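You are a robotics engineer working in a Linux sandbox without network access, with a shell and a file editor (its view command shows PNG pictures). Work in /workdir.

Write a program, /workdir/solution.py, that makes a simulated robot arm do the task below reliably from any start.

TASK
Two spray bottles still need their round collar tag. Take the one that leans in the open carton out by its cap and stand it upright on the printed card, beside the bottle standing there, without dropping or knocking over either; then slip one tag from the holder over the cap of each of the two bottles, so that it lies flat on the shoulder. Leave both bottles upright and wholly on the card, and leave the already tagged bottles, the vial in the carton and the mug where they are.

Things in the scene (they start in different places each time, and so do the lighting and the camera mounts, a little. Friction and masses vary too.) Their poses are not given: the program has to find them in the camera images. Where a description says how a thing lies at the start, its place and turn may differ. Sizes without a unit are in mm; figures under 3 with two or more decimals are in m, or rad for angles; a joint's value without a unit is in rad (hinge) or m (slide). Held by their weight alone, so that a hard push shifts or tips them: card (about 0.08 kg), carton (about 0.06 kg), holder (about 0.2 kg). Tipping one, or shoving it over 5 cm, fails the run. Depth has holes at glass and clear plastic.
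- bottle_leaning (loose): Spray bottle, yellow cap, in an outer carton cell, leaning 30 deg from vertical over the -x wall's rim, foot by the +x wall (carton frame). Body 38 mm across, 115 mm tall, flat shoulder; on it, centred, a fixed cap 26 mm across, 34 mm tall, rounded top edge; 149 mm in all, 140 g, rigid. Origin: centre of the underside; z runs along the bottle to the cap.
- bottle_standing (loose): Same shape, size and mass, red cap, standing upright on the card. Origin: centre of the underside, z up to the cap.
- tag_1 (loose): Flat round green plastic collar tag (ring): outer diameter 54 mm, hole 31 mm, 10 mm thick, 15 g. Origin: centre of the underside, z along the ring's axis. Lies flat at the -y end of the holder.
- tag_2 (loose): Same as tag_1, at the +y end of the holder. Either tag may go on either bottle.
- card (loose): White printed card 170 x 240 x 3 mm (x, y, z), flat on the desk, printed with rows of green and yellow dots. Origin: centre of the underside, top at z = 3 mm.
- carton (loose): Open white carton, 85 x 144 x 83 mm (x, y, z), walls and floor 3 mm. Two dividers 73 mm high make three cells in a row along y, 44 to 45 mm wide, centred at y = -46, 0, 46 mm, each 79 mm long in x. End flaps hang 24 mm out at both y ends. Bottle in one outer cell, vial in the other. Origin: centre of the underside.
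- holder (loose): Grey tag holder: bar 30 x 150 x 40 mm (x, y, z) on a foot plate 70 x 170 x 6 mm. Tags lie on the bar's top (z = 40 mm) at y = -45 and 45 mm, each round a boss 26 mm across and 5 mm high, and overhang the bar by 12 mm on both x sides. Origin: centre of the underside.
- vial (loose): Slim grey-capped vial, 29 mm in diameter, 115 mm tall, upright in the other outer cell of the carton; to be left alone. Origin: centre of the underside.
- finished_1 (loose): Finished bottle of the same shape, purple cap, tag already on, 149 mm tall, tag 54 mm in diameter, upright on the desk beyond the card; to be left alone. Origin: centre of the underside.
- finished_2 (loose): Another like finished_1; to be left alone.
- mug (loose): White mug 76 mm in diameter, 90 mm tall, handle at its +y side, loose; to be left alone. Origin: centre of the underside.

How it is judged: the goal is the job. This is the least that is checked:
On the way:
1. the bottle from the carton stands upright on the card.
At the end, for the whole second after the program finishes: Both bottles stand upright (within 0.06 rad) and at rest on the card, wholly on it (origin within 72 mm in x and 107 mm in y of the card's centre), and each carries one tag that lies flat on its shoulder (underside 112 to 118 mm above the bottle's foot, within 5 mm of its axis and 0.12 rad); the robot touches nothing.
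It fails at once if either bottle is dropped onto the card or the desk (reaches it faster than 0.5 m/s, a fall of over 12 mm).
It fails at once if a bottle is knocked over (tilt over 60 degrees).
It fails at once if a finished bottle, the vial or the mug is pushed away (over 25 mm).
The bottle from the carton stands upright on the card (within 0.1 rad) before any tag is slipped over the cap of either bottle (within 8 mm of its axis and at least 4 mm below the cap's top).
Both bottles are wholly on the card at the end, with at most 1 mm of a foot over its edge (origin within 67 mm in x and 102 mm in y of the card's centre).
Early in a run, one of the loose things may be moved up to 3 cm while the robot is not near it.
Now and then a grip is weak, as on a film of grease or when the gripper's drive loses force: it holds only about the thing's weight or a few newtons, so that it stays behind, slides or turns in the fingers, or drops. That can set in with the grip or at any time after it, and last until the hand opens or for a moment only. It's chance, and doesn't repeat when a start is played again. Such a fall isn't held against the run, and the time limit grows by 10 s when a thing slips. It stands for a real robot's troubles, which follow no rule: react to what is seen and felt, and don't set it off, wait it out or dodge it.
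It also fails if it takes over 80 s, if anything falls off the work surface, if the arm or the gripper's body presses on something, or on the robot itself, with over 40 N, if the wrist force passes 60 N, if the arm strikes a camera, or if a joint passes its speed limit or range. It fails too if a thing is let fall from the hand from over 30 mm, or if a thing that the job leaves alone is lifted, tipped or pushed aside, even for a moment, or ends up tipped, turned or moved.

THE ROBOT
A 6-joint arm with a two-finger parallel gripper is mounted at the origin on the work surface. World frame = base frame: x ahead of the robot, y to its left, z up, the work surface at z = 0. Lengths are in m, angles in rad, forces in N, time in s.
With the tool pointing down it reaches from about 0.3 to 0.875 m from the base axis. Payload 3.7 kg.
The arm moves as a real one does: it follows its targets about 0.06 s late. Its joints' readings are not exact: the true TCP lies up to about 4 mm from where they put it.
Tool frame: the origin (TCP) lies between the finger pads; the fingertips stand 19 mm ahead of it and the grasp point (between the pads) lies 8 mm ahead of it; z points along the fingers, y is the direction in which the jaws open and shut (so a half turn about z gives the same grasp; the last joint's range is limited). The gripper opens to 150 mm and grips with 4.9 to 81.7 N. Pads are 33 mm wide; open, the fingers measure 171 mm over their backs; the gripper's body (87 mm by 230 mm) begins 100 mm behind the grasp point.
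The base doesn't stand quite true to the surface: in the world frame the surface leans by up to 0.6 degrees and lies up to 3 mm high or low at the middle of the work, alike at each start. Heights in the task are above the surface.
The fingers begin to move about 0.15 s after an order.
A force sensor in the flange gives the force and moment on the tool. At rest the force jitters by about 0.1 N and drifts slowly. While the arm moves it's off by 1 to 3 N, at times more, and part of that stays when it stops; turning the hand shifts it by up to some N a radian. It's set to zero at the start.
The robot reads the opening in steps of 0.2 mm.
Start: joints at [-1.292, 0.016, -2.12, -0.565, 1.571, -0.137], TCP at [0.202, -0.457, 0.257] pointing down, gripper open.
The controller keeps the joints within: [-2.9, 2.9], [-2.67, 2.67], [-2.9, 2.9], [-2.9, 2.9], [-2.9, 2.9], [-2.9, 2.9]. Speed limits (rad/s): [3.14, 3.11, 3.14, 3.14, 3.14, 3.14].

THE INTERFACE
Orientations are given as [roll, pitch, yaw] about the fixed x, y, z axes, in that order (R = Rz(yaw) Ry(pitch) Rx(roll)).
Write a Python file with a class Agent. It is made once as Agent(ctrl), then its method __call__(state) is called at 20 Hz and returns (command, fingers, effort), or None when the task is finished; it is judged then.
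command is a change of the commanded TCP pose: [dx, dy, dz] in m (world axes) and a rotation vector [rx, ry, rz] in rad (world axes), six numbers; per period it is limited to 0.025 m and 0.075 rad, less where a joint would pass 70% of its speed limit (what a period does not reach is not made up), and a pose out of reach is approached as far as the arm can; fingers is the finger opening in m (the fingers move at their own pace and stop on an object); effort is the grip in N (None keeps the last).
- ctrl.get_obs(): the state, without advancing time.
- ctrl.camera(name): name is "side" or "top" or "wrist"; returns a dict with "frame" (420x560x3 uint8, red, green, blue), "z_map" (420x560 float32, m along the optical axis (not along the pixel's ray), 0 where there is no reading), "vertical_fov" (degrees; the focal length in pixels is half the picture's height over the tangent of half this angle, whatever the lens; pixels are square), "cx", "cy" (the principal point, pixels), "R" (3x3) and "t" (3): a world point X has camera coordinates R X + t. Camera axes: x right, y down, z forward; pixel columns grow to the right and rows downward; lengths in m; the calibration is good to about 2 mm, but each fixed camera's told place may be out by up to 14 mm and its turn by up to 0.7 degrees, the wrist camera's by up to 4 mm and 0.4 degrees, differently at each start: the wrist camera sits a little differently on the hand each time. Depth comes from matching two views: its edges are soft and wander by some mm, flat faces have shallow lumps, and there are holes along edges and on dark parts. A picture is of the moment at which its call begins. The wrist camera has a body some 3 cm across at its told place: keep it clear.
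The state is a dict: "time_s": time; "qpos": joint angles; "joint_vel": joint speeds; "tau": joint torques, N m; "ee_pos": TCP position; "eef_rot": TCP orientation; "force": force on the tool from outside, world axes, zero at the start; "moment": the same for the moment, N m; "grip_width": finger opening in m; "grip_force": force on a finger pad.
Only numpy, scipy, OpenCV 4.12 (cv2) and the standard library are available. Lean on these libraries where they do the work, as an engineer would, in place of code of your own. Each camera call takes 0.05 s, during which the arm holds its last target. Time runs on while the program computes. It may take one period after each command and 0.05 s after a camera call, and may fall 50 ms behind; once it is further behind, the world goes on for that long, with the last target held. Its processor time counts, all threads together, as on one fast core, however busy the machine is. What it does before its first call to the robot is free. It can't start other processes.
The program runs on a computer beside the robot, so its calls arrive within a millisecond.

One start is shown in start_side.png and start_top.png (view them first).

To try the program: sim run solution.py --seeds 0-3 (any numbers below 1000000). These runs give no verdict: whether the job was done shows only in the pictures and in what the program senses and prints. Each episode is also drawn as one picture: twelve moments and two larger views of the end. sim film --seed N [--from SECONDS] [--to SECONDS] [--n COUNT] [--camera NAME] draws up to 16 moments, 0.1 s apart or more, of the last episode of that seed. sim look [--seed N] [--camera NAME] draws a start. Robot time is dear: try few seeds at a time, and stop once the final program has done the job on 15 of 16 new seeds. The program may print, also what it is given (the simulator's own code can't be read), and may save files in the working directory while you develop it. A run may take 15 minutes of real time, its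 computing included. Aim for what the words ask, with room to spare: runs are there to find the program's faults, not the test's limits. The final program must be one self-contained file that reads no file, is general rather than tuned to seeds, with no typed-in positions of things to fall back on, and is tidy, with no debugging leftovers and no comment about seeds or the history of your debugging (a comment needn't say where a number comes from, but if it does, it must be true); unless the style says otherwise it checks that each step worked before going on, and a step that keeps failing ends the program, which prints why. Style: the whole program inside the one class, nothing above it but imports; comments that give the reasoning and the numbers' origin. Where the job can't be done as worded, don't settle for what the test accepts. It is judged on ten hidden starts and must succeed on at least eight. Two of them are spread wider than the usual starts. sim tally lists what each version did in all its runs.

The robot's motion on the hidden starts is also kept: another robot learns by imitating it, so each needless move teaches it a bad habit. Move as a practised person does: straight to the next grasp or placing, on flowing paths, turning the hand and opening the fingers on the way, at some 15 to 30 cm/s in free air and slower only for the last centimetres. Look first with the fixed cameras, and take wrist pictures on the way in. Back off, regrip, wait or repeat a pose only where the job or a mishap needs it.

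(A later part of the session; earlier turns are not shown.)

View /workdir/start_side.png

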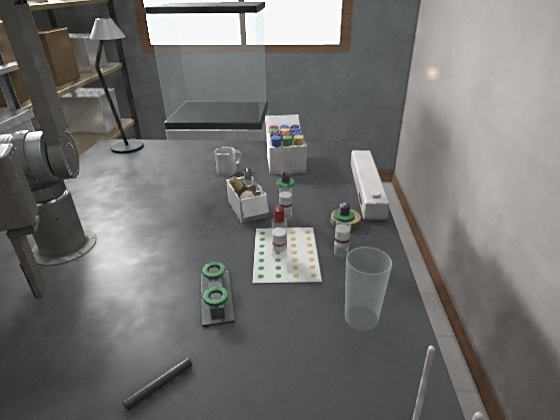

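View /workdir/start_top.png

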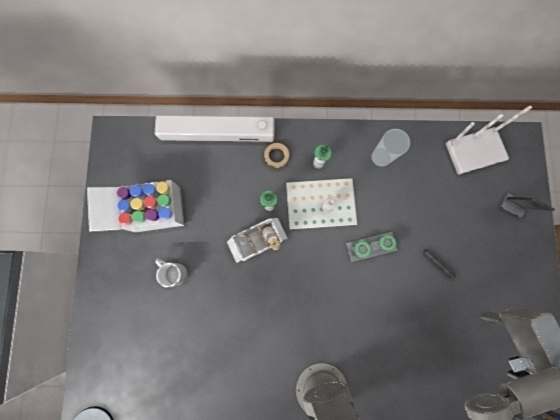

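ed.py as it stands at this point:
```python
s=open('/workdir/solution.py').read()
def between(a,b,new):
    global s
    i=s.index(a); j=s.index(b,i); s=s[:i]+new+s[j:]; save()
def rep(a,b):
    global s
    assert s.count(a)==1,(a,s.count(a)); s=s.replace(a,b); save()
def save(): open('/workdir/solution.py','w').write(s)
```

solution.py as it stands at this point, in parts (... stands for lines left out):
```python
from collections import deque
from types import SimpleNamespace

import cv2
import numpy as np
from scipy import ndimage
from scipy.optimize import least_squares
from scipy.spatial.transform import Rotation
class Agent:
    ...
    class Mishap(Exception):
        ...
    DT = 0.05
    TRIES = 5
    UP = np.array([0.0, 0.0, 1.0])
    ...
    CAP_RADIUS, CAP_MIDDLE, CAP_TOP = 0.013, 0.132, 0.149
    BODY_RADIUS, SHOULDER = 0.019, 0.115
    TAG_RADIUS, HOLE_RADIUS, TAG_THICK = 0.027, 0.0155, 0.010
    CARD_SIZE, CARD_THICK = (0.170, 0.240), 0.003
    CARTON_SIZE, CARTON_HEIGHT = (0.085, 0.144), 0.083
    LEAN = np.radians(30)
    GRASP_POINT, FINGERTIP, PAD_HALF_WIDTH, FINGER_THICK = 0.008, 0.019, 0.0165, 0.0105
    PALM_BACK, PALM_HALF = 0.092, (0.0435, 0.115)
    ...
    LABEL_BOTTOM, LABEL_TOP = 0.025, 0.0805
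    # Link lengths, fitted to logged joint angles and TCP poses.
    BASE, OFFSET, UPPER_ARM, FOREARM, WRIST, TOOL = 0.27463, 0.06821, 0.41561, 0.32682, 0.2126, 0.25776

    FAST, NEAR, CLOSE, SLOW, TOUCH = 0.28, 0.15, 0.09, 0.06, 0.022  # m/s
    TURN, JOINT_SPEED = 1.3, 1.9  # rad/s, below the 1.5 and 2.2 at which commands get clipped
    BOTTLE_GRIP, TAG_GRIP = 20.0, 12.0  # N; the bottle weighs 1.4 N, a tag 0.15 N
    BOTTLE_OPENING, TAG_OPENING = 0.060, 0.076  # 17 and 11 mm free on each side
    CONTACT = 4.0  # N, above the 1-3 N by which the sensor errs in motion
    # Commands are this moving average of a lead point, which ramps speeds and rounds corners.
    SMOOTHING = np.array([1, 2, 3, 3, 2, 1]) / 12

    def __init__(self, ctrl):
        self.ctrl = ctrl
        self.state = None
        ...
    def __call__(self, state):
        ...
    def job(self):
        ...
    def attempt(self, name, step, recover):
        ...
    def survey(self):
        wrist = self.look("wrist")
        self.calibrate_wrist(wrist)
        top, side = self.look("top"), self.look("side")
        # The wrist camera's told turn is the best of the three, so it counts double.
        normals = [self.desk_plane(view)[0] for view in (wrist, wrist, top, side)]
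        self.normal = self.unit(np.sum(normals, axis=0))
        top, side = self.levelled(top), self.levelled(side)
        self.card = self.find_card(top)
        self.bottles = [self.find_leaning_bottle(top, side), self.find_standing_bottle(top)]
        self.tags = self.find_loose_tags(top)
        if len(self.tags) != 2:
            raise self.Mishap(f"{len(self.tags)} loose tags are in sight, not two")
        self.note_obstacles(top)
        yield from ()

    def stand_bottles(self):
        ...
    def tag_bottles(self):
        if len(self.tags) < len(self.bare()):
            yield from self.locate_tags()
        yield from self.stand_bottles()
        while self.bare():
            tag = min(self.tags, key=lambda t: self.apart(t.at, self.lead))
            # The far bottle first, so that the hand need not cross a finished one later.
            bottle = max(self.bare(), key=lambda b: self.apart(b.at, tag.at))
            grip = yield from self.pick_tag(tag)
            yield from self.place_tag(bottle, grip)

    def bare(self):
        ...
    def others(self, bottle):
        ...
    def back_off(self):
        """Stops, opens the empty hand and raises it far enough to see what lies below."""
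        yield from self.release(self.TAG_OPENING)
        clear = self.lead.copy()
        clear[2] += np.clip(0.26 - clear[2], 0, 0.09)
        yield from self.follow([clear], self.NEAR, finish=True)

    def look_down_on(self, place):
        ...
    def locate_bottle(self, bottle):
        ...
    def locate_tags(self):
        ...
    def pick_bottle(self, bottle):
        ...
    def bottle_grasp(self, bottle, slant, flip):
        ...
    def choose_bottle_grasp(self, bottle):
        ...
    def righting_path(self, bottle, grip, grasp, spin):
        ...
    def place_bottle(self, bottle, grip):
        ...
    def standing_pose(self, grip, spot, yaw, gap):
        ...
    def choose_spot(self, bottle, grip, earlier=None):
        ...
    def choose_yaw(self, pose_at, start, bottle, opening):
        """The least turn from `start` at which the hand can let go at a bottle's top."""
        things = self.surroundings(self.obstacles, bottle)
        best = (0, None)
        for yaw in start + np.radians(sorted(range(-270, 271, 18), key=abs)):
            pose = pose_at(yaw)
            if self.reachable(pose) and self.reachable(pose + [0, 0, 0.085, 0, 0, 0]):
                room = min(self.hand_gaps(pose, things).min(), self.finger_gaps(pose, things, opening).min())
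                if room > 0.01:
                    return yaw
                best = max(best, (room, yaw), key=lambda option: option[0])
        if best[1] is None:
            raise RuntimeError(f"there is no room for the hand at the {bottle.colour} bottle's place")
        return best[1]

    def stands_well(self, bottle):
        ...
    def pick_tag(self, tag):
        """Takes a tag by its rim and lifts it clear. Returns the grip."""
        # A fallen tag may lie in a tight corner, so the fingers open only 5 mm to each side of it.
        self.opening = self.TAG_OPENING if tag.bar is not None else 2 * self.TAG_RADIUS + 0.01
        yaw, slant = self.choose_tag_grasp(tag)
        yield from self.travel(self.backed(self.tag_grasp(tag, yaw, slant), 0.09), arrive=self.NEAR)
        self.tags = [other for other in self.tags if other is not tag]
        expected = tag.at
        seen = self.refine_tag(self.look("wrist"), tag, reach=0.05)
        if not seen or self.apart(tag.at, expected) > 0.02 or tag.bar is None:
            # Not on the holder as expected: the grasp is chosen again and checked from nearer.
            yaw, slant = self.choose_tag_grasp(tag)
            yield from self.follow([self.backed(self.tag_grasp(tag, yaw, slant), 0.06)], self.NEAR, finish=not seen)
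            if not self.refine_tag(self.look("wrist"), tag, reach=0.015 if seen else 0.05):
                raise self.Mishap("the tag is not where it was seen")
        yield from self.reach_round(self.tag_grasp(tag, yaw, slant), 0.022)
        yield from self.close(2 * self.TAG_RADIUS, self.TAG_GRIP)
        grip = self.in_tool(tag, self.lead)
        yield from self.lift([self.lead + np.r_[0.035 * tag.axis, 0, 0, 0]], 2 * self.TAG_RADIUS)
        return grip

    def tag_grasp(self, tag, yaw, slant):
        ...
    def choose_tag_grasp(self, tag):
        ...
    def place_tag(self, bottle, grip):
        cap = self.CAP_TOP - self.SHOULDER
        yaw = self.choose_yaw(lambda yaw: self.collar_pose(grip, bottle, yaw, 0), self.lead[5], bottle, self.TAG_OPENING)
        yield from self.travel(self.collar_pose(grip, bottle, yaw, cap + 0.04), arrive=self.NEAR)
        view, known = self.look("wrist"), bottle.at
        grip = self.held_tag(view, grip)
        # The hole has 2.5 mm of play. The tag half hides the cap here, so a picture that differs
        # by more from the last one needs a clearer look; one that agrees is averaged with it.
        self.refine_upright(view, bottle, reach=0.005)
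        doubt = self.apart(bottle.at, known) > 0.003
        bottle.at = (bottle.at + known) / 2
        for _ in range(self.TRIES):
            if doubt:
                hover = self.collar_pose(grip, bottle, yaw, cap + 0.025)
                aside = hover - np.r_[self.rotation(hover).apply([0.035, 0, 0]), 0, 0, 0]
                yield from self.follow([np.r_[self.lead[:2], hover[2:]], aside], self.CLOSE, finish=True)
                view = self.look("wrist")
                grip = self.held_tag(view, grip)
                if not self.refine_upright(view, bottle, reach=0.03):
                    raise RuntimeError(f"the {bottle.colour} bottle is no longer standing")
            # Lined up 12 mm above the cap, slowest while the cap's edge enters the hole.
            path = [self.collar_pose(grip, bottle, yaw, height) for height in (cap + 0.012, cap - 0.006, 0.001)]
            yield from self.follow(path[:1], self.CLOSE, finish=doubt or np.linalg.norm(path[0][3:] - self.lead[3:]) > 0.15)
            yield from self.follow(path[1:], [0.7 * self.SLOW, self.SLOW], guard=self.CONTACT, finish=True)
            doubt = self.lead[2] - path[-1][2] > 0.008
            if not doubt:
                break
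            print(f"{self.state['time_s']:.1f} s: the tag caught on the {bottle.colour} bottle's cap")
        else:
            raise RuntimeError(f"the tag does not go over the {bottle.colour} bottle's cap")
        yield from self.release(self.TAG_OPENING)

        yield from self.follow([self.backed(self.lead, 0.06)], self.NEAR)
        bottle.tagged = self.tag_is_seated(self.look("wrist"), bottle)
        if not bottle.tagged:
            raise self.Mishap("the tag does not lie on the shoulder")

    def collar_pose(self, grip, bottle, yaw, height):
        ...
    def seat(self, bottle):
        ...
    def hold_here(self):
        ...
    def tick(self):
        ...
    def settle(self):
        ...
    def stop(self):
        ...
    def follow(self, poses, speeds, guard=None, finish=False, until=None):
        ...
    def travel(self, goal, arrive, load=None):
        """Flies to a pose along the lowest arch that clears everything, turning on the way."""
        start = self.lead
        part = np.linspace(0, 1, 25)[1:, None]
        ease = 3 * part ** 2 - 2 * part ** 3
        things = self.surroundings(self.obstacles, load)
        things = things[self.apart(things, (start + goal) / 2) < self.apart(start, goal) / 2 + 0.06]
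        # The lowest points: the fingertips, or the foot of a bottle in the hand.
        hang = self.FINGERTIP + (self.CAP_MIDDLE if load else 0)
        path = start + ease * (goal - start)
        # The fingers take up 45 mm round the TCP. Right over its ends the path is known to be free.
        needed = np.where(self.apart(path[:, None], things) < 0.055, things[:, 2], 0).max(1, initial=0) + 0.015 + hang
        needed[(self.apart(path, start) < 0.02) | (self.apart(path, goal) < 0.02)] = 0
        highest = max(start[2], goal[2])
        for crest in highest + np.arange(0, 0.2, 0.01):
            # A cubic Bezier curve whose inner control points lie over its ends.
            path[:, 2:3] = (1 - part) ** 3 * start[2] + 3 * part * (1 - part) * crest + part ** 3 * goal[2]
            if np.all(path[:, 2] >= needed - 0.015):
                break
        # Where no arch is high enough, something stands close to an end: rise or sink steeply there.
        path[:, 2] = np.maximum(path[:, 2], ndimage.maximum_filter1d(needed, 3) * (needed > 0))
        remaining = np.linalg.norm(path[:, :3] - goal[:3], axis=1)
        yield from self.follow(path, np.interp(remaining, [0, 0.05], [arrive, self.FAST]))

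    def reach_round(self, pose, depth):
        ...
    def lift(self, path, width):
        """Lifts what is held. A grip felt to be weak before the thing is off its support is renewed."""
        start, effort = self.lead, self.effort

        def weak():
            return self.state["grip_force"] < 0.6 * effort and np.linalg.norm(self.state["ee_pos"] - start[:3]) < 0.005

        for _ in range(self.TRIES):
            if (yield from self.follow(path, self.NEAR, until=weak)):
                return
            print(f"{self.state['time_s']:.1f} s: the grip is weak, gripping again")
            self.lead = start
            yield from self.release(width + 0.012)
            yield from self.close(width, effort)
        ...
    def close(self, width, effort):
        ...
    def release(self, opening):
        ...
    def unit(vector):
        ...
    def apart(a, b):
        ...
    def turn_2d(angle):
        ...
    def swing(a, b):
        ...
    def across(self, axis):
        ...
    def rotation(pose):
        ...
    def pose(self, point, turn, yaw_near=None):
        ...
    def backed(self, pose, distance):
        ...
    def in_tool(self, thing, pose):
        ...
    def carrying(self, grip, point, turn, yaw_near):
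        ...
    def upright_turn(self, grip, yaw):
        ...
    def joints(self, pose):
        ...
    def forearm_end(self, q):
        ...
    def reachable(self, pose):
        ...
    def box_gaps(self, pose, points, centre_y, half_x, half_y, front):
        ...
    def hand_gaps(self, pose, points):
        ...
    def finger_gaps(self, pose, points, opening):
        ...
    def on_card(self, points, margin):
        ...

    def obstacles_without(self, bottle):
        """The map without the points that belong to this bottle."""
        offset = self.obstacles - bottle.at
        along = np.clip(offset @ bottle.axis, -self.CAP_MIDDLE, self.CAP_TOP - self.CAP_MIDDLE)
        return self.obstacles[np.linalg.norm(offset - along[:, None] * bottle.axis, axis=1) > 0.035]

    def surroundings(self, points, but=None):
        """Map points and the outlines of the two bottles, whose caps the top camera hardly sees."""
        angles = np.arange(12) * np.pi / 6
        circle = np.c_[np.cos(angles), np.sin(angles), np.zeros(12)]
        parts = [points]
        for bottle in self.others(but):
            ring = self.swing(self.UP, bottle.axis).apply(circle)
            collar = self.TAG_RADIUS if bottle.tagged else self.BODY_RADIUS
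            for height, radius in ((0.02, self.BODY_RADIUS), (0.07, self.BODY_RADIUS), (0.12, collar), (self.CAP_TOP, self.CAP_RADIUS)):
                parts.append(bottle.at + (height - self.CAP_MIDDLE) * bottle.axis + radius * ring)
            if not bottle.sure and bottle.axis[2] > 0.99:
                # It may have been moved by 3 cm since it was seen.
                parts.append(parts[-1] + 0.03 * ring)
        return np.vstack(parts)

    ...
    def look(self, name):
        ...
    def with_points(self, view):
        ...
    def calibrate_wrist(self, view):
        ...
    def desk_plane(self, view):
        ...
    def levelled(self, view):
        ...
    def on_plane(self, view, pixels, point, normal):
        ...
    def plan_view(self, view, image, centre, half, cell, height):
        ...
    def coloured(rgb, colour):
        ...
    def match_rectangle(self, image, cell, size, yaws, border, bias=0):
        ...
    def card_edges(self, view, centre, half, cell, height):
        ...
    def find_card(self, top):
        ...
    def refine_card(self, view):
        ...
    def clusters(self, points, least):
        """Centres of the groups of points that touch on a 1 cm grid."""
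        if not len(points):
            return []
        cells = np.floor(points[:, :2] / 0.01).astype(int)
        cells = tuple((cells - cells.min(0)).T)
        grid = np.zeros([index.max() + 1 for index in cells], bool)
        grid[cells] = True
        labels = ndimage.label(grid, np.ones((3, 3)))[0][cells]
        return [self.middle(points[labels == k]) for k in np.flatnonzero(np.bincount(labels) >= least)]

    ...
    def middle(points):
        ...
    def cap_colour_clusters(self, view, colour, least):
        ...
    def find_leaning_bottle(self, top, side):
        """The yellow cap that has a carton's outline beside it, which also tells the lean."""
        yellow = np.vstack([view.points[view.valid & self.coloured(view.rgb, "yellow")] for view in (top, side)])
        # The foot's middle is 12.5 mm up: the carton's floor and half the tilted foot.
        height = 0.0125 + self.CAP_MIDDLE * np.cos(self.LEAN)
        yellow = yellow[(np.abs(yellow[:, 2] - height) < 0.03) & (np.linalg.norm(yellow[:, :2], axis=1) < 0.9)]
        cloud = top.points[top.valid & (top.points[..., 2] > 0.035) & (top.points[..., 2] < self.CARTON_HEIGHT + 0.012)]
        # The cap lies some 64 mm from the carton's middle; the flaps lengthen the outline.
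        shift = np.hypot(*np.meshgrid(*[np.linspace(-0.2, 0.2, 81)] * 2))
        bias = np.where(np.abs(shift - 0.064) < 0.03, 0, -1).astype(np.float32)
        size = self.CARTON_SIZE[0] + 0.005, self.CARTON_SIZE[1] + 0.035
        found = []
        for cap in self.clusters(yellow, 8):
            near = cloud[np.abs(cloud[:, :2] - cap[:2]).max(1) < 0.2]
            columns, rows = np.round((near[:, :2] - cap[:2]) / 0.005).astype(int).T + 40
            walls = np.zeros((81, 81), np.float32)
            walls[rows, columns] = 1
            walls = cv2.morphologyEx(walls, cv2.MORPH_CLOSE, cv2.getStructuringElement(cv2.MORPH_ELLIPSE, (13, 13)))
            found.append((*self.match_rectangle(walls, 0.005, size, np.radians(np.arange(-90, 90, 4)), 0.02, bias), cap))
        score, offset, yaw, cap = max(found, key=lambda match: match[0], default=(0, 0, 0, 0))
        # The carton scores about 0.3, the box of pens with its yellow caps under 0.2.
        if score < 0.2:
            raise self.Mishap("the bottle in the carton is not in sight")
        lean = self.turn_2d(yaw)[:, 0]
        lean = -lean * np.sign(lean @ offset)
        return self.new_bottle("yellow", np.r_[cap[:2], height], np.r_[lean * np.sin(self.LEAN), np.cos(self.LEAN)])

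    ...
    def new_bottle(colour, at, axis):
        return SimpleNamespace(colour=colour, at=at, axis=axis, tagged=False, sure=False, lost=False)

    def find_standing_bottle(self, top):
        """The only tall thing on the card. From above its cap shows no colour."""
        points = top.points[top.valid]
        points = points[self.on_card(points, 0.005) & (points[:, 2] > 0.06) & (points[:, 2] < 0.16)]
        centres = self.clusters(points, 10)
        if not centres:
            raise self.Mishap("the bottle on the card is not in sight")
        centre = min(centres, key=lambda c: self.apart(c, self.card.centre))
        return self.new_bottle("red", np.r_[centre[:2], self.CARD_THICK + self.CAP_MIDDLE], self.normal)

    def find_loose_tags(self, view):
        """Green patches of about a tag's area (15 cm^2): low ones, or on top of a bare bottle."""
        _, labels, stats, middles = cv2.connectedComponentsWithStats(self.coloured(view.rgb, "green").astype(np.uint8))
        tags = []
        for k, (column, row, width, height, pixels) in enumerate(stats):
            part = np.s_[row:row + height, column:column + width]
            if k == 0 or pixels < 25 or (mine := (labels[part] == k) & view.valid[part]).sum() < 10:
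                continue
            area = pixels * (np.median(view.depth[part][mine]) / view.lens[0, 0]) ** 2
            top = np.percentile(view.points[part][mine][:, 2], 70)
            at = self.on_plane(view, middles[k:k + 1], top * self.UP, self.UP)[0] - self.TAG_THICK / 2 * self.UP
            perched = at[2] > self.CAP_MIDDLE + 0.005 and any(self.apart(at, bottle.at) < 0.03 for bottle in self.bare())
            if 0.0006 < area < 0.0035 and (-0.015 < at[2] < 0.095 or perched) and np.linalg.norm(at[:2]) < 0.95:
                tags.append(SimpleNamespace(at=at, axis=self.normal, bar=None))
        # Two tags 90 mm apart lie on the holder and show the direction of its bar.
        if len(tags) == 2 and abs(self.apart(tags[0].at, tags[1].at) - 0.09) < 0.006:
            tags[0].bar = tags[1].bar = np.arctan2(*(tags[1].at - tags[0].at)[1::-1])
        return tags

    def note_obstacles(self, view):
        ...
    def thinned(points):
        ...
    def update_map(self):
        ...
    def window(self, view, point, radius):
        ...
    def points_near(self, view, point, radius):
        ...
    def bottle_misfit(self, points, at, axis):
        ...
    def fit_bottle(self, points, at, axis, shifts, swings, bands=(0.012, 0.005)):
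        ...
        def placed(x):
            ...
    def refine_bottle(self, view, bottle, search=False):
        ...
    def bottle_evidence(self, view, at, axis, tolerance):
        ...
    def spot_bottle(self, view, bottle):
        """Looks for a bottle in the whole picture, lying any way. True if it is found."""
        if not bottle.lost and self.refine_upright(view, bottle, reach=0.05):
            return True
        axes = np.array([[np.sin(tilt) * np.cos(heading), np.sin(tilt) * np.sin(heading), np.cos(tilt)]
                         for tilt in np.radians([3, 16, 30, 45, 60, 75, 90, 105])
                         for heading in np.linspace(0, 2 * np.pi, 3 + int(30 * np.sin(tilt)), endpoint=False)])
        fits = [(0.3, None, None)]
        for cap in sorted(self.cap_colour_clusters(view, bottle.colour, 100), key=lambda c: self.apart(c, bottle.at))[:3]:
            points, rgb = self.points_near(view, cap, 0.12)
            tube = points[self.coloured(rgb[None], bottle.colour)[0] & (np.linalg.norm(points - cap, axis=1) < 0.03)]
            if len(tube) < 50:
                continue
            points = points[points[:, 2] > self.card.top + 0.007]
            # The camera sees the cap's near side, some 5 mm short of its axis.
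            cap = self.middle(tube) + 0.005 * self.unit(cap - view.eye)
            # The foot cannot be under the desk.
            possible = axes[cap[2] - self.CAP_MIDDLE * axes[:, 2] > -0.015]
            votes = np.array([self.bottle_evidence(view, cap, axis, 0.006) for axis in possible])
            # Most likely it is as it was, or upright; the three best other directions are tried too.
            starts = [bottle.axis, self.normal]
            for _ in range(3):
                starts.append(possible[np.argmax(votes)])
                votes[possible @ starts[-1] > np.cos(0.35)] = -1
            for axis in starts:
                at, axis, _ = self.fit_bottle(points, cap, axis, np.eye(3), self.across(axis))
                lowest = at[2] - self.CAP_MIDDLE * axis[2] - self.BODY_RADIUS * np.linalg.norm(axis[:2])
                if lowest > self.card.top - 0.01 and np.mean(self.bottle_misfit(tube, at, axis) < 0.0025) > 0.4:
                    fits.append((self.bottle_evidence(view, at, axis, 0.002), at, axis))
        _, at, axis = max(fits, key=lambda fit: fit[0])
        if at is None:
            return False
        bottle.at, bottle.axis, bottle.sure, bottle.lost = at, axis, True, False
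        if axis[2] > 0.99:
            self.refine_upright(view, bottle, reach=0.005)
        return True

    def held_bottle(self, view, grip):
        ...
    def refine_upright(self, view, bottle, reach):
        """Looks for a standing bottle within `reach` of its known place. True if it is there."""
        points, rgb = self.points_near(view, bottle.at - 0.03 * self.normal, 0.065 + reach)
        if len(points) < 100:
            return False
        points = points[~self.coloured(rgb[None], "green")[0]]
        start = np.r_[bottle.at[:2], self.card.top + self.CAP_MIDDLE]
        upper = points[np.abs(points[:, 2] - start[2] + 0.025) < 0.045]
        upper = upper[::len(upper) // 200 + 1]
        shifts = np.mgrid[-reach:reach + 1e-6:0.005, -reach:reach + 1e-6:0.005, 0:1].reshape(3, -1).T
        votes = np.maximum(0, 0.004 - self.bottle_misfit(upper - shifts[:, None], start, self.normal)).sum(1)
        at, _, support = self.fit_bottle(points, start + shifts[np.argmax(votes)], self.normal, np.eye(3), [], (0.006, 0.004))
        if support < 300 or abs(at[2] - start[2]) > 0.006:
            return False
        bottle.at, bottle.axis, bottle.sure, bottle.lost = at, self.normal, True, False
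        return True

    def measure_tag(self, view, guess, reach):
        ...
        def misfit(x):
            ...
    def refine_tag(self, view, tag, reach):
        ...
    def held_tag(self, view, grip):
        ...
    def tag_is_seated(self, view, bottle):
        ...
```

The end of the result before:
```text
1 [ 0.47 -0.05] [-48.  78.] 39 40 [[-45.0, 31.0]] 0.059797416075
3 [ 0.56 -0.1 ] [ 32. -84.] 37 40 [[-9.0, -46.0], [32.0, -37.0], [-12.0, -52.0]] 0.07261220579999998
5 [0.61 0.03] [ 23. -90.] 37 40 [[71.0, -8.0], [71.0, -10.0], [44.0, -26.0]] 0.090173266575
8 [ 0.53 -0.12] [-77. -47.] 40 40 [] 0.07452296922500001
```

```bash
cd /workdir; cat > p.py <<'E'
from ed import *
rep('''        """Stops, opens the empty hand and raises it far enough to see what lies below."""
''','''        """Stops, opens the empty hand and raises it far enough to see what lies below."""
        # It must not sink any further: the fingers may have closed over what they let fall.
        floor = np.array([-np.inf, -np.inf, self.state["ee_pos"][2], -np.inf, -np.inf, -np.inf])
        self.lead = np.maximum(self.lead, floor)
        self.trail.extend(np.maximum(self.trail, floor))
''')
rep('''        if len(self.tags) != 2:
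            raise self.Mishap(f"{len(self.tags)} loose tags are in sight, not two")
''','')
rep('''        if len(tags) == 2 and abs(self.apart(tags[0].at, tags[1].at) - 0.09) < 0.006:
            tags[0].bar = tags[1].bar = np.arctan2(*(tags[1].at - tags[0].at)[1::-1])
''','''        for a, b in combinations(tags, 2):
            if abs(self.apart(a.at, b.at) - 0.09) < 0.007:
                a.bar = b.bar = np.arctan2(b.at[1] - a.at[1], b.at[0] - a.at[0])
                return [a, b]
''')
rep("from types import","from itertools import combinations\nfrom types import")
rep('"""Centres of the groups of points that touch on a 1 cm grid."""','"""Centres of the groups of points that touch on a 1 cm grid, the largest first."""')
rep('''        return [self.middle(points[labels == k]) for k in np.flatnonzero(np.bincount(labels) >= least)]''','''        sizes = np.bincount(labels)
        return [self.middle(points[labels == k]) for k in np.argsort(-sizes) if sizes[k] >= least]''')
rep('''        centre = min(centres, key=lambda c: self.apart(c, self.card.centre))
''','')
rep("np.r_[centre[:2], self.CARD_THICK","np.r_[centres[0][:2], self.CARD_THICK")
rep("the box of pens with its yellow caps under 0.2","the desk's other yellow caps under 0.2")
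rep('''        yield from self.reach_round(self.tag_grasp(tag, yaw, slant), 0.022)''','''        elif self.tags and self.tags[0].bar is not None:
            # The map is out by as much for the holder's other tag.
            self.tags[0].at = self.tags[0].at + tag.at - expected
        yield from self.reach_round(self.tag_grasp(tag, yaw, slant), 0.022)''')
rep("def surroundings(self, points, but=None):","def surroundings(self, points, but=None, wary=False):")
rep("if not bottle.sure and bottle.axis[2] > 0.99:\n                # It","if wary and not bottle.sure and bottle.axis[2] > 0.99:\n                # It")
rep("things = self.surroundings(self.obstacles, load)","things = self.surroundings(self.obstacles, load, wary=True)")
rep("if room > 0.01:\n","if room > 0.008:\n")
between("        # The hole has 2.5 mm","        for _ in range(self.TRIES):\n            if doubt",'''        self.refine_upright(view, bottle, reach=0.005)
        # The tag half hides the cap here, so a picture that moves it calls for a clearer look.
        doubt = self.apart(bottle.at, known) > self.AGREEMENT
''')
rep('''                grip = self.held_tag(view, grip)
                if not self.refine''','''                grip, bottle.support = self.held_tag(view, grip), 0
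                if not self.refine''')
rep('''                hover = self.collar_pose(grip, bottle, yaw, cap + 0.025)
''','''                # From 35 mm further back the camera sees the cap beside the tag.
                hover = self.collar_pose(grip, bottle, yaw, cap + 0.025)
''')
rep('''        bottle.at, bottle.axis, bottle.sure, bottle.lost = at, self.normal, True, False
''','''        # Pictures that agree are averaged, each weighted by how much of the bottle it shows.
        earlier = bottle.support if not bottle.lost and self.apart(at, start) < self.AGREEMENT else 0
        bottle.support = earlier + support
        bottle.at = (earlier * bottle.at + support * at) / bottle.support
        bottle.axis, bottle.sure, bottle.lost = self.normal, True, False
''')
rep("bottle.at, bottle.axis, bottle.sure, bottle.lost = at, axis, True, False","bottle.at, bottle.axis, bottle.sure, bottle.lost, bottle.support = at, axis, True, False, 0")
rep("sure=False, lost=False)","sure=False, lost=False, support=0)")
rep("    CONTACT = 4.0","    AGREEMENT = 0.003  # the hole's 2.5 mm of play round the cap, and a little for its rounded edge\n    CONTACT = 4.0")
rep("# The far bottle first, so that the hand need not cross a finished one later.","# The far bottle first, so that the second tag is not carried over the first.")
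E
python3 p.py; sed -n 1,560p solution.py
```

```text
from collections import deque
from itertools import combinations
from types import SimpleNamespace

import cv2
import numpy as np
from scipy import ndimage
from scipy.optimize import least_squares
from scipy.spatial.transform import Rotation


class Agent:
    """Stands the leaning bottle on the card, then slips a tag over each bottle's cap.

    The fixed cameras give a rough map (good to 1-2 cm); the wrist camera refines each thing on
    the way in and measures how it sits in the hand. The job is one generator that yields a
    command per period.

    A hand pose is [x, y, z, tilt_x, tilt_y, yaw]: the tool points down, is turned by yaw and
    then tipped by the rotation vector (tilt_x, tilt_y, 0). A bottle or a tag is a point on its
    axis (`at`: the middle of the cap, or of the tag) and the direction of that `axis`; a grip
    is the same in the tool frame. A bottle is `sure` once the wrist camera has seen it at rest,
    and `lost` from when it is gripped until it is seen at rest again.
    """

    class Mishap(Exception):
        """A step went wrong in a way that a fresh look and another try may mend."""

    DT = 0.05
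    TRIES = 5
    UP = np.array([0.0, 0.0, 1.0])

    # Sizes from the task's description.
    CAP_RADIUS, CAP_MIDDLE, CAP_TOP = 0.013, 0.132, 0.149
    BODY_RADIUS, SHOULDER = 0.019, 0.115
    TAG_RADIUS, HOLE_RADIUS, TAG_THICK = 0.027, 0.0155, 0.010
    CARD_SIZE, CARD_THICK = (0.170, 0.240), 0.003
    CARTON_SIZE, CARTON_HEIGHT = (0.085, 0.144), 0.083
    LEAN = np.radians(30)
    GRASP_POINT, FINGERTIP, PAD_HALF_WIDTH, FINGER_THICK = 0.008, 0.019, 0.0165, 0.0105
    PALM_BACK, PALM_HALF = 0.092, (0.0435, 0.115)
    # The clear body gives no depth but its label does; measured in wrist pictures.
    LABEL_BOTTOM, LABEL_TOP = 0.025, 0.0805
    # Link lengths, fitted to logged joint angles and TCP poses.
    BASE, OFFSET, UPPER_ARM, FOREARM, WRIST, TOOL = 0.27463, 0.06821, 0.41561, 0.32682, 0.2126, 0.25776

    FAST, NEAR, CLOSE, SLOW, TOUCH = 0.28, 0.15, 0.09, 0.06, 0.022  # m/s
    TURN, JOINT_SPEED = 1.3, 1.9  # rad/s, below the 1.5 and 2.2 at which commands get clipped
    BOTTLE_GRIP, TAG_GRIP = 20.0, 12.0  # N; the bottle weighs 1.4 N, a tag 0.15 N
    BOTTLE_OPENING, TAG_OPENING = 0.060, 0.076  # 17 and 11 mm free on each side
    AGREEMENT = 0.003  # the hole's 2.5 mm of play round the cap, and a little for its rounded edge
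    CONTACT = 4.0  # N, above the 1-3 N by which the sensor errs in motion
    # Commands are this moving average of a lead point, which ramps speeds and rounds corners.
    SMOOTHING = np.array([1, 2, 3, 3, 2, 1]) / 12

    def __init__(self, ctrl):
        self.ctrl = ctrl
        self.state = None
        self.steps = self.job()
        self.opening, self.effort = 0.15, self.BOTTLE_GRIP
        self.held_width = None
        self.rays = {}
        self.mount_error = np.zeros(3)
        self.camera_in_tool = None
        self.normal = self.UP
        self.obstacles = np.zeros((0, 3))
        self.card = None
        self.bottles = []
        self.tags = []

    def __call__(self, state):
        self.state = state
        return next(self.steps, None)

    # ------------------------------------------------------------------ the job

    def job(self):
        self.hold_here()
        try:
            yield from self.attempt("survey the desk", self.survey, self.tick)
            yield from self.attempt("stand the bottles on the card", self.stand_bottles, self.back_off)
            yield from self.attempt("tag the bottles", self.tag_bottles, self.back_off)
        except RuntimeError as reason:
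            print(f"Giving up: {reason}")
        self.held_width = None
        yield from self.settle()

    def attempt(self, name, step, recover):
        """Runs a step; after a mishap, recovers and takes the step up where it stands."""
        for tries in range(self.TRIES):
            try:
                if tries:
                    yield from recover()
                yield from step()
                return
            except self.Mishap as mishap:
                self.held_width = None
                reason = mishap
                print(f"{self.state['time_s']:.1f} s, trying to {name}: {reason}")
        raise RuntimeError(f"could not {name}: {reason}")

    def survey(self):
        wrist = self.look("wrist")
        self.calibrate_wrist(wrist)
        top, side = self.look("top"), self.look("side")
        # The wrist camera's told turn is the best of the three, so it counts double.
        normals = [self.desk_plane(view)[0] for view in (wrist, wrist, top, side)]
        self.normal = self.unit(np.sum(normals, axis=0))
        top, side = self.levelled(top), self.levelled(side)
        self.card = self.find_card(top)
        self.bottles = [self.find_leaning_bottle(top, side), self.find_standing_bottle(top)]
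        self.tags = self.find_loose_tags(top)
        self.note_obstacles(top)
        yield from ()

    def stand_bottles(self):
        """The yellow bottle, and then the red one too should it have come off its place."""
        for bottle in self.bottles:
            if bottle.lost or (not bottle.sure and bottle.axis[2] > 0.99):
                yield from self.locate_bottle(bottle)
            if not self.stands_well(bottle):
                grip = yield from self.pick_bottle(bottle)
                yield from self.place_bottle(bottle, grip)

    def tag_bottles(self):
        if len(self.tags) < len(self.bare()):
            yield from self.locate_tags()
        yield from self.stand_bottles()
        while self.bare():
            tag = min(self.tags, key=lambda t: self.apart(t.at, self.lead))
            # The far bottle first, so that the second tag is not carried over the first.
            bottle = max(self.bare(), key=lambda b: self.apart(b.at, tag.at))
            grip = yield from self.pick_tag(tag)
            yield from self.place_tag(bottle, grip)

    def bare(self):
        return [bottle for bottle in self.bottles if not bottle.tagged]

    def others(self, bottle):
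        return [other for other in self.bottles if other is not bottle]

    # ------------------------------------------------------------------ after a mishap

    def back_off(self):
        """Stops, opens the empty hand and raises it far enough to see what lies below."""
        # It must not sink any further: the fingers may have closed over what they let fall.
        floor = np.array([-np.inf, -np.inf, self.state["ee_pos"][2], -np.inf, -np.inf, -np.inf])
        self.lead = np.maximum(self.lead, floor)
        self.trail.extend(np.maximum(self.trail, floor))
        yield from self.release(self.TAG_OPENING)
        clear = self.lead.copy()
        clear[2] += np.clip(0.26 - clear[2], 0, 0.09)
        yield from self.follow([clear], self.NEAR, finish=True)

    def look_down_on(self, place):
        """A wrist picture of a place from above, the fingers wide apart and out of the way."""
        self.opening = 0.12
        reach = np.linalg.norm(place[:2])
        point = np.r_[place[:2] * np.clip(reach, 0.36, 0.8) / reach, 0.25]
        turn = Rotation.from_euler("xz", [np.pi, np.arctan2(place[1], place[0])])
        pose = self.pose(point, turn)
        # The hand keeps its yaw if it can: the picture is as good.
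        kept = np.r_[pose[:5], self.lead[5]]
        yield from self.travel(kept if self.reachable(kept) else pose, arrive=self.NEAR)
        yield from self.settle()
        return self.look("wrist")

    def locate_bottle(self, bottle):
        """Looks below the hand, then wherever a fixed camera shows the colour of the cap."""
        if self.spot_bottle(self.look("wrist"), bottle):
            return
        views = [self.levelled(self.look(name)) for name in ("top", "side")]
        caps = [cap for view in views for cap in self.cap_colour_clusters(view, bottle.colour, 6)
                if self.apart(cap, bottle.at) < 0.4 and (cap[2] < 0.11 or self.apart(cap, bottle.at) < 0.15)]
        places = sorted(caps, key=lambda cap: self.apart(cap, bottle.at))[:3]
        visited = []
        for place in [*places, bottle.at]:
            if all(self.apart(place, other) > 0.06 for other in visited):
                visited.append(place)
                view = yield from self.look_down_on(place)
                if self.spot_bottle(view, bottle):
                    return
        raise self.Mishap(f"the {bottle.colour} bottle is not in sight")

    def locate_tags(self):
        """Finds a tag that got away; if the arm hides it, looks again with the arm drawn in."""
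        for drawn_in in (False, True):
            if drawn_in:
                yield from self.look_down_on(0.5 * self.lead[:3])
            wrist = self.look("wrist")
            for bottle in self.bare():
                bottle.tagged = self.tag_is_seated(wrist, bottle)
            for name in ("wrist", "top", "side"):
                if len(self.tags) >= len(self.bare()):
                    return
                view = wrist if name == "wrist" else self.levelled(self.look(name))
                self.tags += [tag for tag in self.find_loose_tags(view)
                              if all(self.apart(tag.at, known.at) > 0.04 for known in self.tags)]
        if len(self.tags) < len(self.bare()):
            # It may have dropped into place on a bottle, out of the wrist camera's sight.
            yield from self.look_down_on(np.mean([bottle.at for bottle in self.bare()], axis=0))
            raise self.Mishap("a tag is not in sight")

    # ------------------------------------------------------------------ bottles

    def pick_bottle(self, bottle):
        """Takes a bottle by its cap and lifts it upright. Returns the grip."""
        self.opening = self.BOTTLE_OPENING
        slant, flip, spin = self.choose_bottle_grasp(bottle)
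        yield from self.travel(self.backed(self.bottle_grasp(bottle, slant, flip), 0.09), arrive=self.NEAR)
        view = self.look("wrist")
        bottle.lost = True
        self.refine_bottle(view, bottle, search=True)
        self.note_obstacles(view)
        yield from self.follow([self.backed(self.bottle_grasp(bottle, slant, flip), 0.04)], self.NEAR)
        self.refine_bottle(self.look("wrist"), bottle)
        yield from self.reach_round(self.bottle_grasp(bottle, slant, flip), 0.028)
        yield from self.close(2 * self.CAP_RADIUS, self.BOTTLE_GRIP)
        self.update_map()
        self.obstacles = self.obstacles_without(bottle)

        grip = self.in_tool(bottle, self.lead)
        yield from self.lift(self.righting_path(bottle, grip, self.lead, spin), 2 * self.CAP_RADIUS)
        return grip

    def bottle_grasp(self, bottle, slant, flip):
        """Hand pose on the cap, standing `slant` steeper than the bottle, jaws across its lean."""
        ahead = -bottle.axis if bottle.axis[2] < 0.98 else bottle.at
        turn = self.swing(self.UP, bottle.axis) * Rotation.from_euler("xyz", [np.pi, slant, np.arctan2(ahead[1], ahead[0])])
        turn = turn * Rotation.from_euler("z", flip)
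        # The pads' leading corner stays 4.5 mm off the shoulder.
        corner = self.FINGERTIP - self.GRASP_POINT, self.PAD_HALF_WIDTH
        higher = self.SHOULDER + 0.0045 - self.CAP_MIDDLE + corner[0] * np.cos(slant) + corner[1] * np.sin(slant)
        point = bottle.at + higher * bottle.axis - turn.apply([0, 0, self.GRASP_POINT])
        corners = turn.apply([[x, 0, self.FINGERTIP] for x in (-self.PAD_HALF_WIDTH, self.PAD_HALF_WIDTH)])
        # On a lying bottle the fingertips stay 2 mm above what it lies on.
        point[2] = max(point[2], min(bottle.at[2] - self.BODY_RADIUS, 0.01) + 0.002 - corners[:, 2].min())
        return self.pose(point, turn)

    def choose_bottle_grasp(self, bottle):
        """(slant, flip, spin) with the least tipping and turning that arm and room allow.

        The hand is at least 20 degrees steeper than the bottle: seen along its axis the cap
        gives too little depth to measure, and the slant shows it to the camera from the side.
        A bottle that lies flat may also need a spin about the vertical while it is stood up,
        to keep the tipped hand within the arm's reach.
        """
        things = self.surroundings(self.obstacles_without(bottle), bottle)
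        things = things[self.apart(things, bottle.at) < 0.4]
        spins = np.radians([0, 45, -45, 90, -90, 135, -135] if bottle.axis[2] < 0.6 else [0])
        options = []
        for slant in np.radians([20, 30, 40, 50, 60, 70, 80]):
            if options and min(options)[0] < slant + 0.5:
                break
            for flip in (0, np.pi):
                grasp = self.bottle_grasp(bottle, slant, flip)
                # Tipped further than 52 degrees, the hand's body would come near the desk.
                if (np.linalg.norm(grasp[3:5]) > np.radians(52) or self.hand_gaps(grasp, things).min(initial=1) < 0
                        or not (self.reachable(grasp) and self.reachable(self.backed(grasp, 0.09)))):
                    continue
                grip = self.in_tool(bottle, grasp)
                for spin in spins:
                    path = self.righting_path(bottle, grip, grasp, spin)
                    if all(self.reachable(pose) for pose in path):
                        room = min(self.hand_gaps(pose, things).min(initial=1) for pose in (grasp, *path))
                        if room > 0:
                            turning = abs(grasp[5] - self.lead[5]) + abs(spin)
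                            folded = max(0, -self.joints(grasp)[2] - 2.65)
                            # Flipped, the camera's own 19 degrees come off the slant instead of adding to it.
                            end_on = flip > 0 and slant < 0.8
                            cost = slant + 0.3 * turning + 3 * folded + 2 * end_on + 50 * max(0, 0.03 - room)
                            options.append((cost, slant, flip, spin))
                        if room > 0.03:
                            break
        if not options:
            raise RuntimeError(f"the hand cannot get at the {bottle.colour} bottle")
        return min(options)[1:]

    def righting_path(self, bottle, grip, grasp, spin):
        """Poses that stand the bottle up as its foot rises, so that it never rubs on the rim."""
        foot = bottle.at - self.CAP_MIDDLE * bottle.axis
        # From 30 degrees the foot moves 20 mm after the cap, to the middle of the carton's cell.
        # A lying bottle's cap rises almost straight up, away from whatever is beside it.
        shift = np.r_[(0.04 if bottle.axis[2] > 0.6 else 0.1) * bottle.axis[:2], 0.06]
        swing = self.swing(bottle.axis, self.normal).as_rotvec()
        path = [grasp]
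        for part in (0.25, 0.5, 0.75, 1.0):
            turn = Rotation.from_rotvec(part * swing)
            cap = foot + part * shift + self.CAP_MIDDLE * turn.apply(bottle.axis)
            turn = Rotation.from_euler("z", part ** 2 * spin) * turn
            path.append(self.carrying(grip, cap, turn * self.rotation(grasp), path[-1][5]))
< truncated lines 292-312 >
...> 0.002:
            # Stopped early, by the card or by a jolt of the sensor: feel again before letting go.
            yield from self.follow(path[1:], self.TOUCH, guard=self.CONTACT, finish=True)
        bottle.at, bottle.axis = np.r_[spot, self.card.top] + self.CAP_MIDDLE * self.normal, self.normal
        yield from self.release(self.BOTTLE_OPENING)
        self.update_map()

        yield from self.follow([self.backed(self.lead, 0.065)], self.NEAR)
        view = self.look("wrist")
        if not self.refine_upright(view, bottle, reach=0.015):
            raise self.Mishap(f"the {bottle.colour} bottle is not standing where it was put")
        for other in self.others(bottle):
            self.refine_upright(view, other, reach=0.015 if other.sure else 0.05)

    def standing_pose(self, grip, spot, yaw, gap):
        """Hand pose that holds the bottle upright with its foot `gap` above a spot of the card."""
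        cap = np.r_[spot, self.card.top + gap] + self.CAP_MIDDLE * self.normal
        return self.carrying(grip, cap, self.upright_turn(grip, yaw), yaw)

    def choose_spot(self, bottle, grip, earlier=None):
        """A spot well inside the card, 9 cm from the other bottle: room for a finger and a tag."""
        grid = np.mgrid[-0.045:0.046:0.005, -0.08:0.081:0.005].reshape(2, -1).T
        spots = self.card.centre + grid @ self.turn_2d(self.card.yaw).T
        cost = 0.3 * np.abs(grid[:, 0]) + 0.1 * np.abs(grid[:, 1])
        for other in self.others(bottle):
            gap = self.apart(spots, other.at)
            cost += 10 * np.maximum(0, 0.09 - gap) + 0.5 * gap
        # The side from which the hand comes is better, and a spot once chosen is kept if it will do.
        cost += self.apart(spots, earlier[0]) if earlier else 0.15 * self.apart(spots, self.lead)
        near = self.obstacles[self.on_card(self.obstacles, 0.03) & (self.obstacles[:, 2] > 0.03)]
        cost += 5 * np.maximum(0, 0.06 - self.apart(spots[:, None], near).min(1, initial=1))
        spot = spots[np.argmin(cost)]
        yaw = self.choose_yaw(lambda yaw: self.standing_pose(grip, spot, yaw, 0), earlier[1] if earlier else self.lead[5],
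                              bottle, self.BOTTLE_OPENING)
        return spot, yaw

    def choose_yaw(self, pose_at, start, bottle, opening):
        """The least turn from `start` at which the hand can let go at a bottle's top."""
        things = self.surroundings(self.obstacles, bottle)
        best = (0, None)
        for yaw in start + np.radians(sorted(range(-270, 271, 18), key=abs)):
            pose = pose_at(yaw)
            if self.reachable(pose) and self.reachable(pose + [0, 0, 0.085, 0, 0, 0]):
                room = min(self.hand_gaps(pose, things).min(), self.finger_gaps(pose, things, opening).min())
                if room > 0.008:
                    return yaw
                best = max(best, (room, yaw), key=lambda option: option[0])
        if best[1] is None:
            raise RuntimeError(f"there is no room for the hand at the {bottle.colour} bottle's place")
        return best[1]

    def stands_well(self, bottle):
        """Upright, the whole foot on the card with 3 mm to spare, and room for both tags."""
        foot = bottle.at - self.CAP_MIDDLE * bottle.axis
        return (bottle.axis[2] > 0.995 and self.on_card(foot, -self.BODY_RADIUS - 0.003)
                and all(self.apart(bottle.at, other.at) > 0.065 for other in self.others(bottle)))

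    # ------------------------------------------------------------------ tags

    def pick_tag(self, tag):
        """Takes a tag by its rim and lifts it clear. Returns the grip."""
        # A fallen tag may lie in a tight corner, so the fingers open only 5 mm to each side of it.
        self.opening = self.TAG_OPENING if tag.bar is not None else 2 * self.TAG_RADIUS + 0.01
        yaw, slant = self.choose_tag_grasp(tag)
        yield from self.travel(self.backed(self.tag_grasp(tag, yaw, slant), 0.09), arrive=self.NEAR)
        self.tags = [other for other in self.tags if other is not tag]
        expected = tag.at
        seen = self.refine_tag(self.look("wrist"), tag, reach=0.05)
        if not seen or self.apart(tag.at, expected) > 0.02 or tag.bar is None:
            # Not on the holder as expected: the grasp is chosen again and checked from nearer.
            yaw, slant = self.choose_tag_grasp(tag)
            yield from self.follow([self.backed(self.tag_grasp(tag, yaw, slant), 0.06)], self.NEAR, finish=not seen)
            if not self.refine_tag(self.look("wrist"), tag, reach=0.015 if seen else 0.05):
                raise self.Mishap("the tag is not where it was seen")
        elif self.tags and self.tags[0].bar is not None:
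            # The map is out by as much for the holder's other tag.
            self.tags[0].at = self.tags[0].at + tag.at - expected
        yield from self.reach_round(self.tag_grasp(tag, yaw, slant), 0.022)
        yield from self.close(2 * self.TAG_RADIUS, self.TAG_GRIP)
        grip = self.in_tool(tag, self.lead)
        yield from self.lift([self.lead + np.r_[0.035 * tag.axis, 0, 0, 0]], 2 * self.TAG_RADIUS)
        return grip

    def tag_grasp(self, tag, yaw, slant):
        """Hand pose on the tag's rim, the fingertips 1.5 mm short of whatever it lies on."""
        turn = self.swing(self.UP, tag.axis) * Rotation.from_euler("xyz", [np.pi, slant, yaw])
        # A slanted pad reaches the rim only near its low corner, so the tag is taken there.
        x = 0.009 * np.sign(slant)
        depth = self.TAG_THICK / 2 - 0.0015 - (self.PAD_HALF_WIDTH - abs(x)) * abs(np.sin(slant))
        return self.pose(tag.at - turn.apply([x, 0, self.FINGERTIP - depth / np.cos(slant)]), turn, yaw)

    def choose_tag_grasp(self, tag):
        """The least turn that keeps the hand clear, best with the jaws across the holder's bar.

        The hand slants only where it must, as for a tag that has fallen beside a bottle.
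        """
        things = self.surroundings(self.obstacles)
        distance = self.apart(things, tag.at)
        things = things[(distance < 0.25) & (distance > 0.035) & (things[:, 2] > tag.at[2] + 0.015)]
        options = []
        for slant in np.radians([0, 12, -12, 22, -22, 30, -30, 38, -38]):
            for yaw in self.lead[5] + np.radians(np.arange(-120, 121, 10 if slant == 0 else 6)):
                grasp = self.tag_grasp(tag, yaw, slant)
                if self.reachable(grasp):
                    room = min(self.hand_gaps(grasp, things).min(initial=1),
                               2 * self.finger_gaps(grasp, things, self.opening).min(initial=1))
                    skew = 0 if tag.bar is None else abs(np.sin(yaw - tag.bar))
                    cost = 150 * max(0, 0.03 - room) + 3 * max(0, skew - 0.3) + 0.5 * abs(yaw - self.lead[5])
                    options.append((cost + 3 * abs(slant), room, yaw, slant))
            if options and slant <= 0 and min(options)[1] > 0.015:
                break
        if not options or min(options)[1] < 0:
            raise RuntimeError("the hand cannot get at a tag")
        return min(options)[2:]

    def place_tag(self, bottle, grip):
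        cap = self.CAP_TOP - self.SHOULDER
        yaw = self.choose_yaw(lambda yaw: self.collar_pose(grip, bottle, yaw, 0), self.lead[5], bottle, self.TAG_OPENING)
        yield from self.travel(self.collar_pose(grip, bottle, yaw, cap + 0.04), arrive=self.NEAR)
        view, known = self.look("wrist"), bottle.at
        grip = self.held_tag(view, grip)
        self.refine_upright(view, bottle, reach=0.005)
        # The tag half hides the cap here, so a picture that moves it calls for a clearer look.
        doubt = self.apart(bottle.at, known) > self.AGREEMENT
        for _ in range(self.TRIES):
            if doubt:
                # From 35 mm further back the camera sees the cap beside the tag.
                hover = self.collar_pose(grip, bottle, yaw, cap + 0.025)
                aside = hover - np.r_[self.rotation(hover).apply([0.035, 0, 0]), 0, 0, 0]
                yield from self.follow([np.r_[self.lead[:2], hover[2:]], aside], self.CLOSE, finish=True)
                view = self.look("wrist")
                grip, bottle.support = self.held_tag(view, grip), 0
                if not self.refine_upright(view, bottle, reach=0.03):
                    raise RuntimeError(f"the {bottle.colour} bottle is no longer standing")
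            # Lined up 12 mm above the cap, slowest while the cap's edge enters the hole.
            path = [self.collar_pose(grip, bottle, yaw, height) for height in (cap + 0.012, cap - 0.006, 0.001)]
            yield from self.follow(path[:1], self.CLOSE, finish=doubt or np.linalg.norm(path[0][3:] - self.lead[3:]) > 0.15)
            yield from self.follow(path[1:], [0.7 * self.SLOW, self.SLOW], guard=self.CONTACT, finish=True)
            doubt = self.lead[2] - path[-1][2] > 0.008
            if not doubt:
                break
            print(f"{self.state['time_s']:.1f} s: the tag caught on the {bottle.colour} bottle's cap")
        else:
            raise RuntimeError(f"the tag does not go over the {bottle.colour} bottle's cap")
        yield from self.release(self.TAG_OPENING)

        yield from self.follow([self.backed(self.lead, 0.06)], self.NEAR)
        bottle.tagged = self.tag_is_seated(self.look("wrist"), bottle)
        if not bottle.tagged:
            raise self.Mishap("the tag does not lie on the shoulder")

    def collar_pose(self, grip, bottle, yaw, height):
        """Hand pose that holds the tag level on the bottle's axis, `height` above the shoulder."""
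        return self.carrying(grip, self.seat(bottle) + height * self.normal, self.upright_turn(grip, yaw), yaw)

    def seat(self, bottle):
        """The middle of a tag that lies on the bottle's shoulder."""
        return bottle.at + (self.SHOULDER - self.CAP_MIDDLE + self.TAG_THICK / 2) * self.normal

    # ------------------------------------------------------------------ motion

    def hold_here(self):
        """Starts the lead point afresh from where the arm is."""
        self.sent = self.pose(self.state["ee_pos"], Rotation.from_euler("xyz", self.state["eef_rot"]))
        self.lead = self.sent.copy()
        self.trail = deque([self.lead] * len(self.SMOOTHING), maxlen=len(self.SMOOTHING))

    def tick(self):
        """One period. Fingers that close further than on the thing they held have lost it."""
        self.trail.append(self.lead)
        target = self.SMOOTHING @ np.array(self.trail)
        turn = self.rotation(target) * self.rotation(self.sent).inv()
        command = np.r_[target[:3] - self.sent[:3], turn.as_rotvec()]
        self.sent = target
        yield command, self.opening, self.effort
        if self.held_width and self.state["grip_width"] < self.held_width - 0.005:
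            raise self.Mishap("it slipped out of the fingers")

    def settle(self):
        while np.abs(self.sent - self.lead).max() > 1e-5:
            yield from self.tick()

    def stop(self):
        """Halts at once where the hand is."""
        self.lead = np.r_[self.state["ee_pos"], self.sent[3:]]
        self.trail.extend([self.lead] * len(self.SMOOTHING))
        yield from self.tick()

    def follow(self, poses, speeds, guard=None, finish=False, until=None):
        """Leads the hand through poses at a speed per leg, within the turn and joint rates.

        Without `finish` it returns while the hand is still moving, so that moves run together.
        It stops, and returns False, where the upward force has grown by `guard` or `until` holds.
        """
        poses = np.array([self.lead, *poses])
        legs = np.diff(poses, axis=0)
        joints = np.array([self.joints(pose) for pose in poses])
        times = np.nanmax([np.linalg.norm(legs[:, :3], axis=1) / speeds,
                           np.linalg.norm(legs[:, 3:], axis=1) / self.TURN,
                           np.abs(np.diff(joints, axis=0)).max(1) / self.JOINT_SPEED], axis=0)
        times = np.r_[0, np.cumsum(times + 1e-6)]
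        count = max(1, round(times[-1] / self.DT))
        moments = np.linspace(0, times[-1], count + 1)[1:]
        leads = np.stack([np.interp(moments, times, column) for column in poses.T], axis=1)
        forces = deque([self.state["force"][2]], maxlen=8)
        for lead in [*leads, *[poses[-1]] * (len(self.SMOOTHING) - 1 if finish else 0)]:
            self.lead = lead
            yield from self.tick()
            if (guard and self.state["force"][2] - np.median(forces) > guard) or (until and until()):
                yield from self.stop()
                return False
            forces.append(self.state["force"][2])
        return True

    def travel(self, goal, arrive, load=None):
        """Flies to a pose along the lowest arch that clears everything, turning on the way."""
        start = self.lead
        part = np.linspace(0, 1, 25)[1:, None]
        ease = 3 * part ** 2 - 2 * part ** 3
        things = self.surroundings(self.obstacles, load, wary=True)
        things = things[self.apart(things, (start + goal) / 2) < self.apart(start, goal) / 2 + 0.06]
        # The lowest points: the fingertips, or the foot of a bottle in the hand.
        hang = self.FINGERTIP + (self.CAP_MIDDLE if load else 0)
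        path = start + ease * (goal - start)
        # The fingers take up 45 mm round the TCP. Right over its ends the path is known to be free.
        needed = np.where(self.apart(path[:, None], things) < 0.055, things[:, 2], 0).max(1, initial=0) + 0.015 + hang
        needed[(self.apart(path, start) < 0.02) | (self.apart(path, goal) < 0.02)] = 0
        highest = max(start[2], goal[2])
        for crest in highest + np.arange(0, 0.2, 0.01):
            # A cubic Bezier curve whose inner control points lie over its ends.
            path[:, 2:3] = (1 - part) ** 3 * start[2] + 3 * part * (1 - part) * crest + part ** 3 * goal[2]
            if np.all(path[:, 2] >= needed - 0.015):
                break
        # Where no arch is high enough, something stands close to an end: rise or sink steeply there.
        path[:, 2] = np.maximum(path[:, 2], ndimage.maximum_filter1d(needed, 3) * (needed > 0))
        remaining = np.linalg.norm(path[:, :3] - goal[:3], axis=1)
        yield from self.follow(path, np.interp(remaining, [0, 0.05], [arrive, self.FAST]))

    def reach_round(self, pose, depth):
        """Slides the open fingers the last `depth` along their length, to either side of a thing."""
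        yield from self.follow([self.backed(pose, depth), pose], [self.NEAR, self.CLOSE], guard=2 * self.CONTACT)
        yield from self.tick()

    def lift(self, path, width):
        """Lifts what is held. A grip felt to be weak before the thing is off its support is renewed."""
        start, effort = self.lead, self.effort

        def weak():
            return self.state["grip_force"] < 0.6 * effort and np.linalg.norm(self.state["ee_pos"] - start[:3]) < 0.005
```

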